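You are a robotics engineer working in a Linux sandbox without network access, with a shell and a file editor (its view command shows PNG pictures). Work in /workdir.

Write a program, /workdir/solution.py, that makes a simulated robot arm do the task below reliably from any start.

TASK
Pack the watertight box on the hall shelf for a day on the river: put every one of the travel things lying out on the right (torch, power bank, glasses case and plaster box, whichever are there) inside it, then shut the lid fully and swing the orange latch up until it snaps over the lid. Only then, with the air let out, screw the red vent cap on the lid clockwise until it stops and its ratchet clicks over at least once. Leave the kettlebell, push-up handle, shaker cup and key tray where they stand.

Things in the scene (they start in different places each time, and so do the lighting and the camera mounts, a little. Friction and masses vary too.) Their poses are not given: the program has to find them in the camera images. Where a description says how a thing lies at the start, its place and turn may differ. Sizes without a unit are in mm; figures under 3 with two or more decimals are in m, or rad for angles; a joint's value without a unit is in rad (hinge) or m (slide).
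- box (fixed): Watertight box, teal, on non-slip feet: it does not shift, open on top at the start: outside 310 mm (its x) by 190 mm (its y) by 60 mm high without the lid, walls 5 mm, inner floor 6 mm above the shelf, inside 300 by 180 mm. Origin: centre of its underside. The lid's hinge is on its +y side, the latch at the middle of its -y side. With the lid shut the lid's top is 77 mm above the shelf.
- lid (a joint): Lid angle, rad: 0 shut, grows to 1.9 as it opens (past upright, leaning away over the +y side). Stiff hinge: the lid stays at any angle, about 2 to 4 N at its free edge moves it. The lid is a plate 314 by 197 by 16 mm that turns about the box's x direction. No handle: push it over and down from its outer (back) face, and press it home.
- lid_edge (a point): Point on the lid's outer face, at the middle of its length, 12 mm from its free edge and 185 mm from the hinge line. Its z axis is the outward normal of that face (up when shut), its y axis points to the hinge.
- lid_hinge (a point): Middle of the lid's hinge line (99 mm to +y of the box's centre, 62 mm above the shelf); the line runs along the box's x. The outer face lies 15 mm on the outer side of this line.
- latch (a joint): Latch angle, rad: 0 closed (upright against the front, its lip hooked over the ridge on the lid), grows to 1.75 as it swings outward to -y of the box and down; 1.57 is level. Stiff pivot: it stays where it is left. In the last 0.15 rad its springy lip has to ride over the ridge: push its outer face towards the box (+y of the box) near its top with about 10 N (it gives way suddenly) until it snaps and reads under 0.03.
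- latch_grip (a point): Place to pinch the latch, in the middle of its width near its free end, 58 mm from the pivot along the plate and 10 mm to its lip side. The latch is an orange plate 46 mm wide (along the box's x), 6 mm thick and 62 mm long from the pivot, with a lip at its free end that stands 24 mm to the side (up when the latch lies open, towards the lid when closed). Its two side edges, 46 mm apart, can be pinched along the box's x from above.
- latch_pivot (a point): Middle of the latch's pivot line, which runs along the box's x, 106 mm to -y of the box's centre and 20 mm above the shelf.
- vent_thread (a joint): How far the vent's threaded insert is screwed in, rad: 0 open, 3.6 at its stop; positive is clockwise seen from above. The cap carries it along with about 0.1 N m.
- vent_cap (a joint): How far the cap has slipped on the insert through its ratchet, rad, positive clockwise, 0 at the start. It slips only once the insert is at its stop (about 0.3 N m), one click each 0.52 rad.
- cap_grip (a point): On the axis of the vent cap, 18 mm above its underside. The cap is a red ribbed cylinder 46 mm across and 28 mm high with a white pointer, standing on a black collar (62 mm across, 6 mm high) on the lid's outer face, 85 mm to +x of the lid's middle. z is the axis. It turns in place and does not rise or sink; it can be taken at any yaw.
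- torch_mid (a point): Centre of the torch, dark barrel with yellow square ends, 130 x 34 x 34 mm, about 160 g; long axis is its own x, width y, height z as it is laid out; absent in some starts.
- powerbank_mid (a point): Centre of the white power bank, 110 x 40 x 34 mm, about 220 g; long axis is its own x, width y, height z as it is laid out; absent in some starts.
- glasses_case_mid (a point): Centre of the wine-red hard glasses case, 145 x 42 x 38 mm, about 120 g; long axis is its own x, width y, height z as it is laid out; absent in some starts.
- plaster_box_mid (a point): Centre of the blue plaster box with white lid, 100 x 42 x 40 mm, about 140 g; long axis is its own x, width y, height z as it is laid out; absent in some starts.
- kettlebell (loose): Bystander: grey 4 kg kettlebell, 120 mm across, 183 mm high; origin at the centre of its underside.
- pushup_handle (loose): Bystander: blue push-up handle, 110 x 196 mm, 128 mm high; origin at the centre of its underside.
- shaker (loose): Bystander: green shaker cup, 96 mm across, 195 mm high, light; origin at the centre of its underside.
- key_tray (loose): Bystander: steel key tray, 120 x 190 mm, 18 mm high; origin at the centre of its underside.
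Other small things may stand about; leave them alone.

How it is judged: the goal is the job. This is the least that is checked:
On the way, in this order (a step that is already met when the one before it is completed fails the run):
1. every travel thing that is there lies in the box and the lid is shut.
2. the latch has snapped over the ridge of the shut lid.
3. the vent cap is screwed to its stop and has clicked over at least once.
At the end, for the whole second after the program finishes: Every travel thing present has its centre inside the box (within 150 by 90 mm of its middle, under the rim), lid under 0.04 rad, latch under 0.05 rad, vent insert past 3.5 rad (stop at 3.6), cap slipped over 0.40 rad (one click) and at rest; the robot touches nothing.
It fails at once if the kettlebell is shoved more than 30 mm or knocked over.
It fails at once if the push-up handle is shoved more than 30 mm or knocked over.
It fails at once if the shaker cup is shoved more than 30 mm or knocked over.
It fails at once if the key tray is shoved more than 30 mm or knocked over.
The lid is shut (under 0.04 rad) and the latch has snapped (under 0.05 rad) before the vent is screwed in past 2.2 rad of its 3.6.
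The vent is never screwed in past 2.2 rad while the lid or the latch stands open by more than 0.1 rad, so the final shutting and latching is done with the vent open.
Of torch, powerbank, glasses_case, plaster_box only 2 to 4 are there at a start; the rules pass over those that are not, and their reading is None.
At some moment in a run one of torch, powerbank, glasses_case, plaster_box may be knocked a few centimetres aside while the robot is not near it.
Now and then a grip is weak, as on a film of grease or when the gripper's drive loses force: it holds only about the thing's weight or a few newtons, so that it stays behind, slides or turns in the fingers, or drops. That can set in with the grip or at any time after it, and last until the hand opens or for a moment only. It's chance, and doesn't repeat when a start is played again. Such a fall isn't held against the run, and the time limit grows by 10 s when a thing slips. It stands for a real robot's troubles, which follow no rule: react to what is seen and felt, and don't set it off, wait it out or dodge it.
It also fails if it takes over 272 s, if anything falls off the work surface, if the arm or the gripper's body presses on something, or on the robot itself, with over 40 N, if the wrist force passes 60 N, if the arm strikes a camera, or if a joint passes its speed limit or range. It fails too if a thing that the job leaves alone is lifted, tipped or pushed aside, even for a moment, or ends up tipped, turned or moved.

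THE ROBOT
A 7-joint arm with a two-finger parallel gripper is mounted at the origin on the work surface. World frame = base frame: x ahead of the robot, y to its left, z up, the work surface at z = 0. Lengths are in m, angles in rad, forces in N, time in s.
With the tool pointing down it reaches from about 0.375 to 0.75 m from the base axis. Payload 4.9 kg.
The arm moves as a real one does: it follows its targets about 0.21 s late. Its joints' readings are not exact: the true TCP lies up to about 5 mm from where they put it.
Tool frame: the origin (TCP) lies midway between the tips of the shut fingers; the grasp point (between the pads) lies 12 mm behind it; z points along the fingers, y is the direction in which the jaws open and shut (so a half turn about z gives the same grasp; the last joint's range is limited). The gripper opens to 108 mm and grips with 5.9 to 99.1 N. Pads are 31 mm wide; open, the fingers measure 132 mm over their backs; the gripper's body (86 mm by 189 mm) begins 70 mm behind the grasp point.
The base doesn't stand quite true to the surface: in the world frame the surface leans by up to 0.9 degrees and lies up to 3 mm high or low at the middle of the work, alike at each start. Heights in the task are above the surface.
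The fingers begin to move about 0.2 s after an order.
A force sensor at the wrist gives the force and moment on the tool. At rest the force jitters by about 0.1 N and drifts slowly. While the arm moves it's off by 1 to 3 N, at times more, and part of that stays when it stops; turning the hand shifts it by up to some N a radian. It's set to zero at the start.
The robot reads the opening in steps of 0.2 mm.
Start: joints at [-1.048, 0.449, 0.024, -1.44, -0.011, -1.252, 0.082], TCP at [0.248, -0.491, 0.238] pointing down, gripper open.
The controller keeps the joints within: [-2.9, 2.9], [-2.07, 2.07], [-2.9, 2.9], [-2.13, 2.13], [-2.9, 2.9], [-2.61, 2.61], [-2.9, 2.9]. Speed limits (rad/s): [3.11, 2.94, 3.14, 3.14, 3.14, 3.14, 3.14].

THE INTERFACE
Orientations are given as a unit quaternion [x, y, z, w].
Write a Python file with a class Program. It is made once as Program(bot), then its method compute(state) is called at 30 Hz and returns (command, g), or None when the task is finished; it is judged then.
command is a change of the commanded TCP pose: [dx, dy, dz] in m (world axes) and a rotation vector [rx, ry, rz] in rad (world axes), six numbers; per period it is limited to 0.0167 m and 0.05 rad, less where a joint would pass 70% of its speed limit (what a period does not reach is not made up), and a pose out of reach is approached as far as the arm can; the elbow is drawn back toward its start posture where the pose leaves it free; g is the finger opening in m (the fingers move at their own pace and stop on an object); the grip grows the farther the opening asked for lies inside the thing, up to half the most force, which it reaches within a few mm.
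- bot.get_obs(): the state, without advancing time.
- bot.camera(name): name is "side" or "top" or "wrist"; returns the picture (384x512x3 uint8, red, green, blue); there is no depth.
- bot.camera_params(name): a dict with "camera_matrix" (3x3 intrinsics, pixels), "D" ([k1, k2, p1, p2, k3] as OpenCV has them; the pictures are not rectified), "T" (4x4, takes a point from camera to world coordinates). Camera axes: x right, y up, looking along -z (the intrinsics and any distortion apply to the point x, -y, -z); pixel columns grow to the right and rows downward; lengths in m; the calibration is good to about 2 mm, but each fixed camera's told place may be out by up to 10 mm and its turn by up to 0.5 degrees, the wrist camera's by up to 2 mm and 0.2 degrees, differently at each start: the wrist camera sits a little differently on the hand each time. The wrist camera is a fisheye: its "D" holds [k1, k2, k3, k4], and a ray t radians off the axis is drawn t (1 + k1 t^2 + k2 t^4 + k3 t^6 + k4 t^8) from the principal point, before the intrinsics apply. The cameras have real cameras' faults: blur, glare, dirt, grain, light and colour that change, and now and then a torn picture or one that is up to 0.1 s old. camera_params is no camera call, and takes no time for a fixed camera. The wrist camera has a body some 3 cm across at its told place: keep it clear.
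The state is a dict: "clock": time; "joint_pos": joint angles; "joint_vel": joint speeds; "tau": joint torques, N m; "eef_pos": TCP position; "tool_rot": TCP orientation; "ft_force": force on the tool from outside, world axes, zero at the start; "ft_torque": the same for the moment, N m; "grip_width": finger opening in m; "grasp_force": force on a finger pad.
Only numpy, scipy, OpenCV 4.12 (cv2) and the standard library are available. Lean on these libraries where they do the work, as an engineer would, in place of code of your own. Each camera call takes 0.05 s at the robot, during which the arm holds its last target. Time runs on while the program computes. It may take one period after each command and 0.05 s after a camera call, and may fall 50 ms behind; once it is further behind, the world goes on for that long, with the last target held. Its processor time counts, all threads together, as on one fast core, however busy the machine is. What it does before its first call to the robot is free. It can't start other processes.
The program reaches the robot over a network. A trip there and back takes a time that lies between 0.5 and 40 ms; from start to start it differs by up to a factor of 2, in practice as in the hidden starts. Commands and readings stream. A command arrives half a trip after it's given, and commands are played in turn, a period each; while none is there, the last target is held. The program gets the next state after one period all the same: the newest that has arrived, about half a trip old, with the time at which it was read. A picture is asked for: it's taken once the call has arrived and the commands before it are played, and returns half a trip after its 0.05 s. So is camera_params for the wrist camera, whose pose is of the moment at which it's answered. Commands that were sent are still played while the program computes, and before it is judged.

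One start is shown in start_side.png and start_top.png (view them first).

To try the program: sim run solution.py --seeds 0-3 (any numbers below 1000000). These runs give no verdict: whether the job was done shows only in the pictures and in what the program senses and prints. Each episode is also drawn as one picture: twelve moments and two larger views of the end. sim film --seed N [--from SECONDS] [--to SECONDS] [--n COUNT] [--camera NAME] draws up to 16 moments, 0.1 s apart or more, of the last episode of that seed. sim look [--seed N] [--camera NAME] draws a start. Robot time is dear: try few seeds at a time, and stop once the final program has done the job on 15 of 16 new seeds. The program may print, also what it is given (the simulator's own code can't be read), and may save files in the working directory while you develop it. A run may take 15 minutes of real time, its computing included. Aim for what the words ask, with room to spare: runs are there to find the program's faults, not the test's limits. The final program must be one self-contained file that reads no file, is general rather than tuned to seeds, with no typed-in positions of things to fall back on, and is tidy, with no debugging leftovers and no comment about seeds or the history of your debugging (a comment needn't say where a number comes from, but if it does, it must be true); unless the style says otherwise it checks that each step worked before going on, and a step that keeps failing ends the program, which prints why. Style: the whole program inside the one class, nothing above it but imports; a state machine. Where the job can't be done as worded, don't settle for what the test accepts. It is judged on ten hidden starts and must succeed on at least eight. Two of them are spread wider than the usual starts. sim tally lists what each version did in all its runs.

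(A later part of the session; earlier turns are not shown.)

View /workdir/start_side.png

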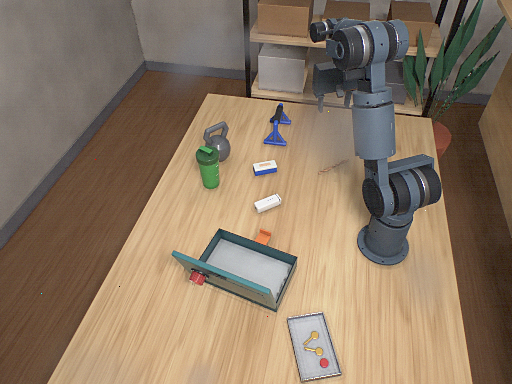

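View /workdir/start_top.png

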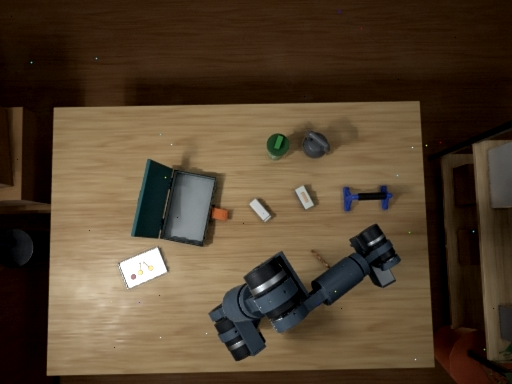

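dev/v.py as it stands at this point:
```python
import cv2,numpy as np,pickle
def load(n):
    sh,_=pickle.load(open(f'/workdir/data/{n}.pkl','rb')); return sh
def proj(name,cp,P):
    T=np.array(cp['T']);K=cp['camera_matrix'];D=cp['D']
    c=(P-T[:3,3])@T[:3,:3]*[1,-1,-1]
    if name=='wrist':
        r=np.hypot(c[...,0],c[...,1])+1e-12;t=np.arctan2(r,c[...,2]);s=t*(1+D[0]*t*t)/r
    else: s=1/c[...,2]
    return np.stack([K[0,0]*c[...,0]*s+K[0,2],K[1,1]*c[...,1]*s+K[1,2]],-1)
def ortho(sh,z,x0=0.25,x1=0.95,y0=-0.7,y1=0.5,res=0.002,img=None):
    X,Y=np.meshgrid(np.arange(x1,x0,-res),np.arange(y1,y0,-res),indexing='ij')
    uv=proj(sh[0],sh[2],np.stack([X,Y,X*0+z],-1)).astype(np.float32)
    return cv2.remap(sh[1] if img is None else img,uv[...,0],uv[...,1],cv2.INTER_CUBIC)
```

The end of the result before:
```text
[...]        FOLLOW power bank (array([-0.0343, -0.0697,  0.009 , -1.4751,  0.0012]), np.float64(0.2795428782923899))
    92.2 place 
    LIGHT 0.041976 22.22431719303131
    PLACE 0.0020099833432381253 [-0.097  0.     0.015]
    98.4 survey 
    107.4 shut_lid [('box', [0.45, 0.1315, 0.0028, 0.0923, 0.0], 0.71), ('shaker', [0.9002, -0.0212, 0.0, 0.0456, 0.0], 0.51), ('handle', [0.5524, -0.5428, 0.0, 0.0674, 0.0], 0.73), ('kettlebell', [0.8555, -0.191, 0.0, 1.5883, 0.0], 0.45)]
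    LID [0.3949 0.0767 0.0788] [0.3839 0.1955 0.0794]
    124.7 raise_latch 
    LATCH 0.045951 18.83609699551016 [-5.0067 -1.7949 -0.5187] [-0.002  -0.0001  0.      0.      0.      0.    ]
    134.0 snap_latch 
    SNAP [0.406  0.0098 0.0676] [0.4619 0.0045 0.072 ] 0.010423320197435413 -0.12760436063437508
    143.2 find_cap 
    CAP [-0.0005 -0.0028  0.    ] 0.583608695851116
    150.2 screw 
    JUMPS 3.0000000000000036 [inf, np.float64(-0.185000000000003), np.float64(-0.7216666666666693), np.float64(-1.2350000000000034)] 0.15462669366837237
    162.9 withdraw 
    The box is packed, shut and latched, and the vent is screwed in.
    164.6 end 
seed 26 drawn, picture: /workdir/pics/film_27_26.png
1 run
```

```bash
cd /workdir; cat > dev/sh.py <<'E'
import pickle,numpy as np,cv2,sys
a=[]
for n in sys.argv[2:]:
    sh,log=pickle.load(open(f'/workdir/data/{n}.pkl','rb'))
    b=[s for s in sh if s[4] in sys.argv[1].split(',')][:6]
    for s in b:
        im=np.ascontiguousarray(s[1][:300,:,::-1]);im=(im*(255/im.max())).astype(np.uint8);cv2.putText(im,f'{n} {s[4]} {s[3]["clock"]:.0f}',(5,15),0,0.5,(0,0,255));a.append(im)
a+=[a[0]*0]*3
cv2.imwrite('/workdir/m.png',np.vstack([np.hstack(a[i:i+3]) for i in range(0,len(a)-3,3)]))
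E
python3 dev/sh.py carry,search_box r1 r26
```

View /workdir/m.png

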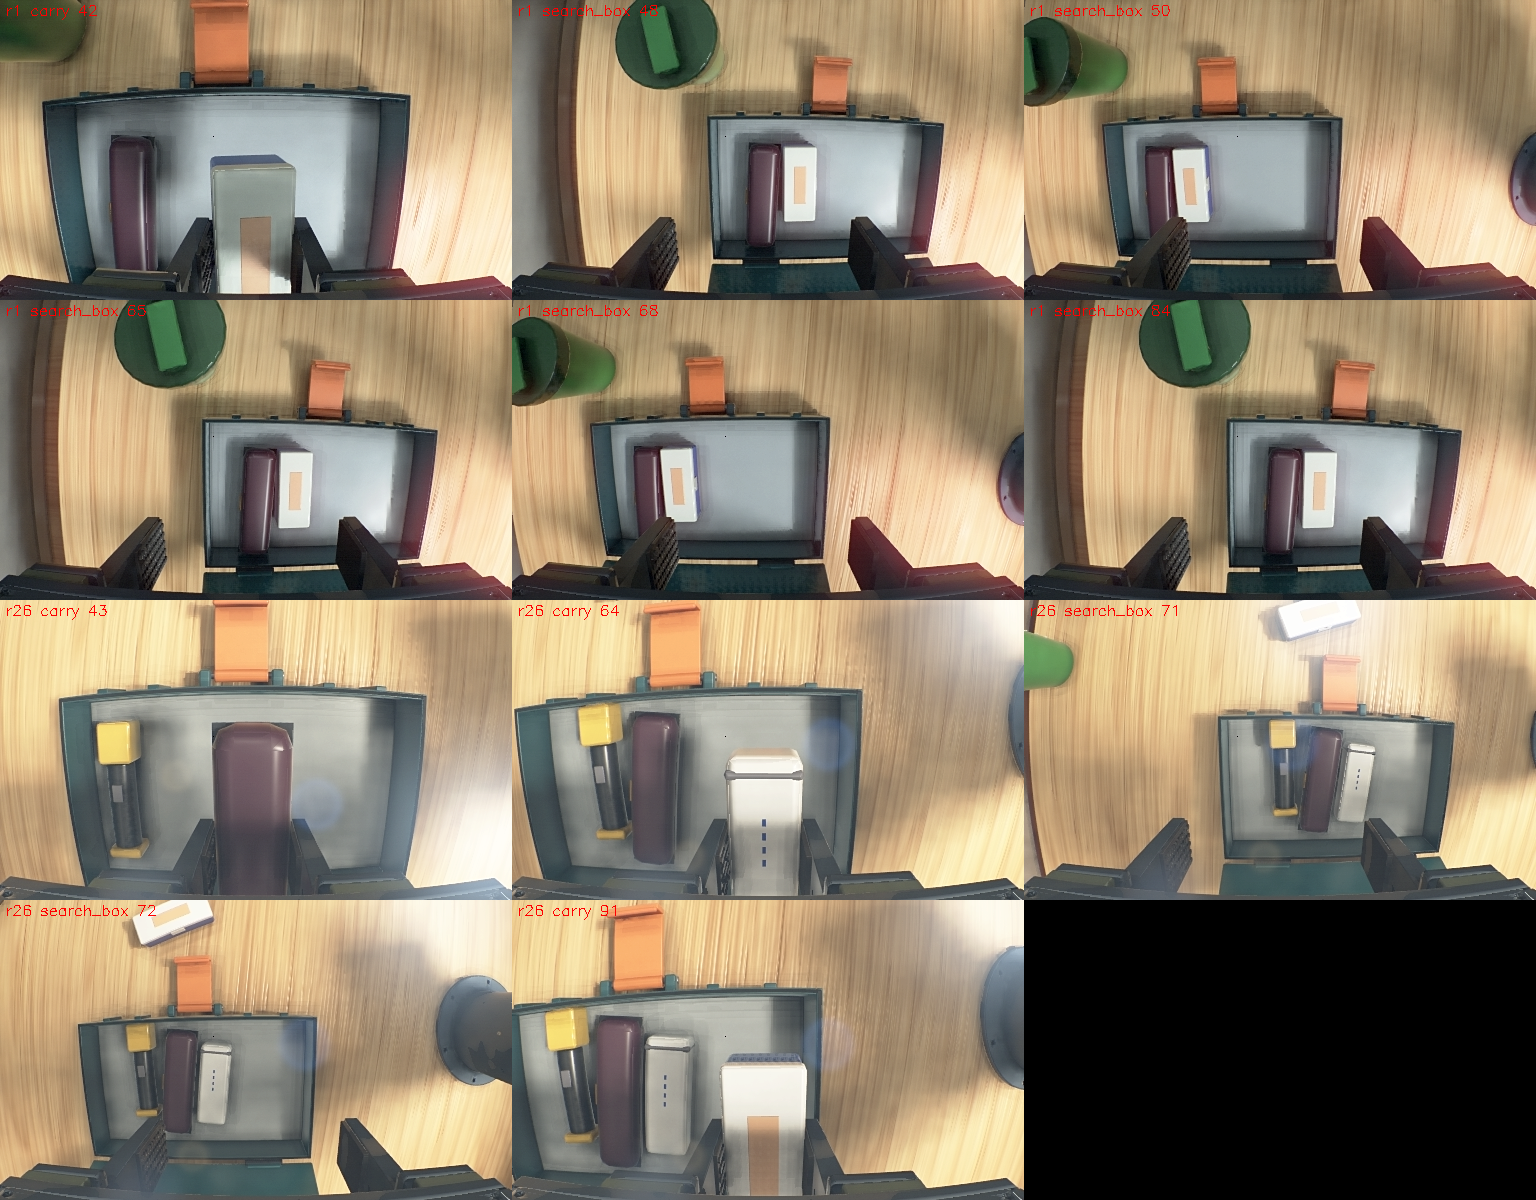

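```bash
cd /workdir; python3 -c "
import pickle,numpy as np
np.set_printoptions(precision=3,suppress=True,linewidth=200)
for n,a,b in (('r1',43,46.5),('r26',65.5,68.5),('r26',48,49.5),('r1',25,27.5)):
    sh,log=pickle.load(open(f'data/{n}.pkl','rb'));L=[l[0] for l in log if a<l[0]['clock']<b]
    F=np.array([l['ft_force'] for l in L]);M=np.array([l['ft_torque'] for l in L]);F-=F[:5].mean(0);M-=M[:5].mean(0);print(n)
    for f,m,l in zip(F,M,L):
        if f[2]>4: print(f,np.array([(-.213*f[0]-m[1])/f[2],(m[0]-.213*f[1])/f[2]]),l['eef_pos'][2].round(4))
"
```

```text
r1
[-2.648  0.877 12.209] [0.017 0.003] 0.048
[-3.846  1.35  15.381] [0.017 0.001] 0.048
[-4.891  1.089 16.116] [0.02  0.004] 0.048
[-5.662  1.318 17.489] [0.018 0.001] 0.048
[-4.727  1.36  15.847] [0.017 0.003] 0.048
[-3.813  0.905 11.237] [0.016 0.004] 0.048
[-3.012  0.97   7.836] [ 0.012 -0.003] 0.0481
[-2.217  0.875  6.873] [0.004 0.001] 0.0481
[-1.87   0.862  5.728] [0.004 0.   ] 0.0481
[-1.422  0.583  4.78 ] [-0.003  0.012] 0.0481
r26
[-0.886  1.064  5.977] [ 0.008 -0.029] 0.0543
[-1.736  1.63  10.006] [ 0.009 -0.034] 0.0542
[-2.669  2.049 10.844] [ 0.014 -0.034] 0.054
[-2.675  1.873 11.912] [ 0.014 -0.027] 0.0538
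[-2.782  1.882 12.781] [ 0.01  -0.026] 0.0538
[-3.024  2.202 12.747] [ 0.008 -0.026] 0.0538
[-2.298  2.452 11.033] [ 0.01  -0.028] 0.0538
[-1.699  1.888  8.121] [ 0.008 -0.021] 0.0539
[-1.281  1.524  5.572] [ 0.005 -0.019] 0.054
r26
[-0.649 -1.165  4.817] [0.003 0.075] 0.0192
[-0.722 -0.792  4.817] [-0.001  0.063] 0.019
[-0.788 -0.776  4.937] [0.    0.081] 0.019
[-1.081 -0.767  5.046] [0.006 0.079] 0.019
[-1.377 -0.486  5.158] [0.019 0.071] 0.019
[-0.69  -0.392  4.019] [0.023 0.084] 0.019
r1
[-1.835  0.889  4.262] [ 0.032 -0.056] 0.0205
[-2.637  1.235  5.192] [ 0.044 -0.067] 0.0204
[-2.447  0.987  4.531] [ 0.045 -0.073] 0.0204
```

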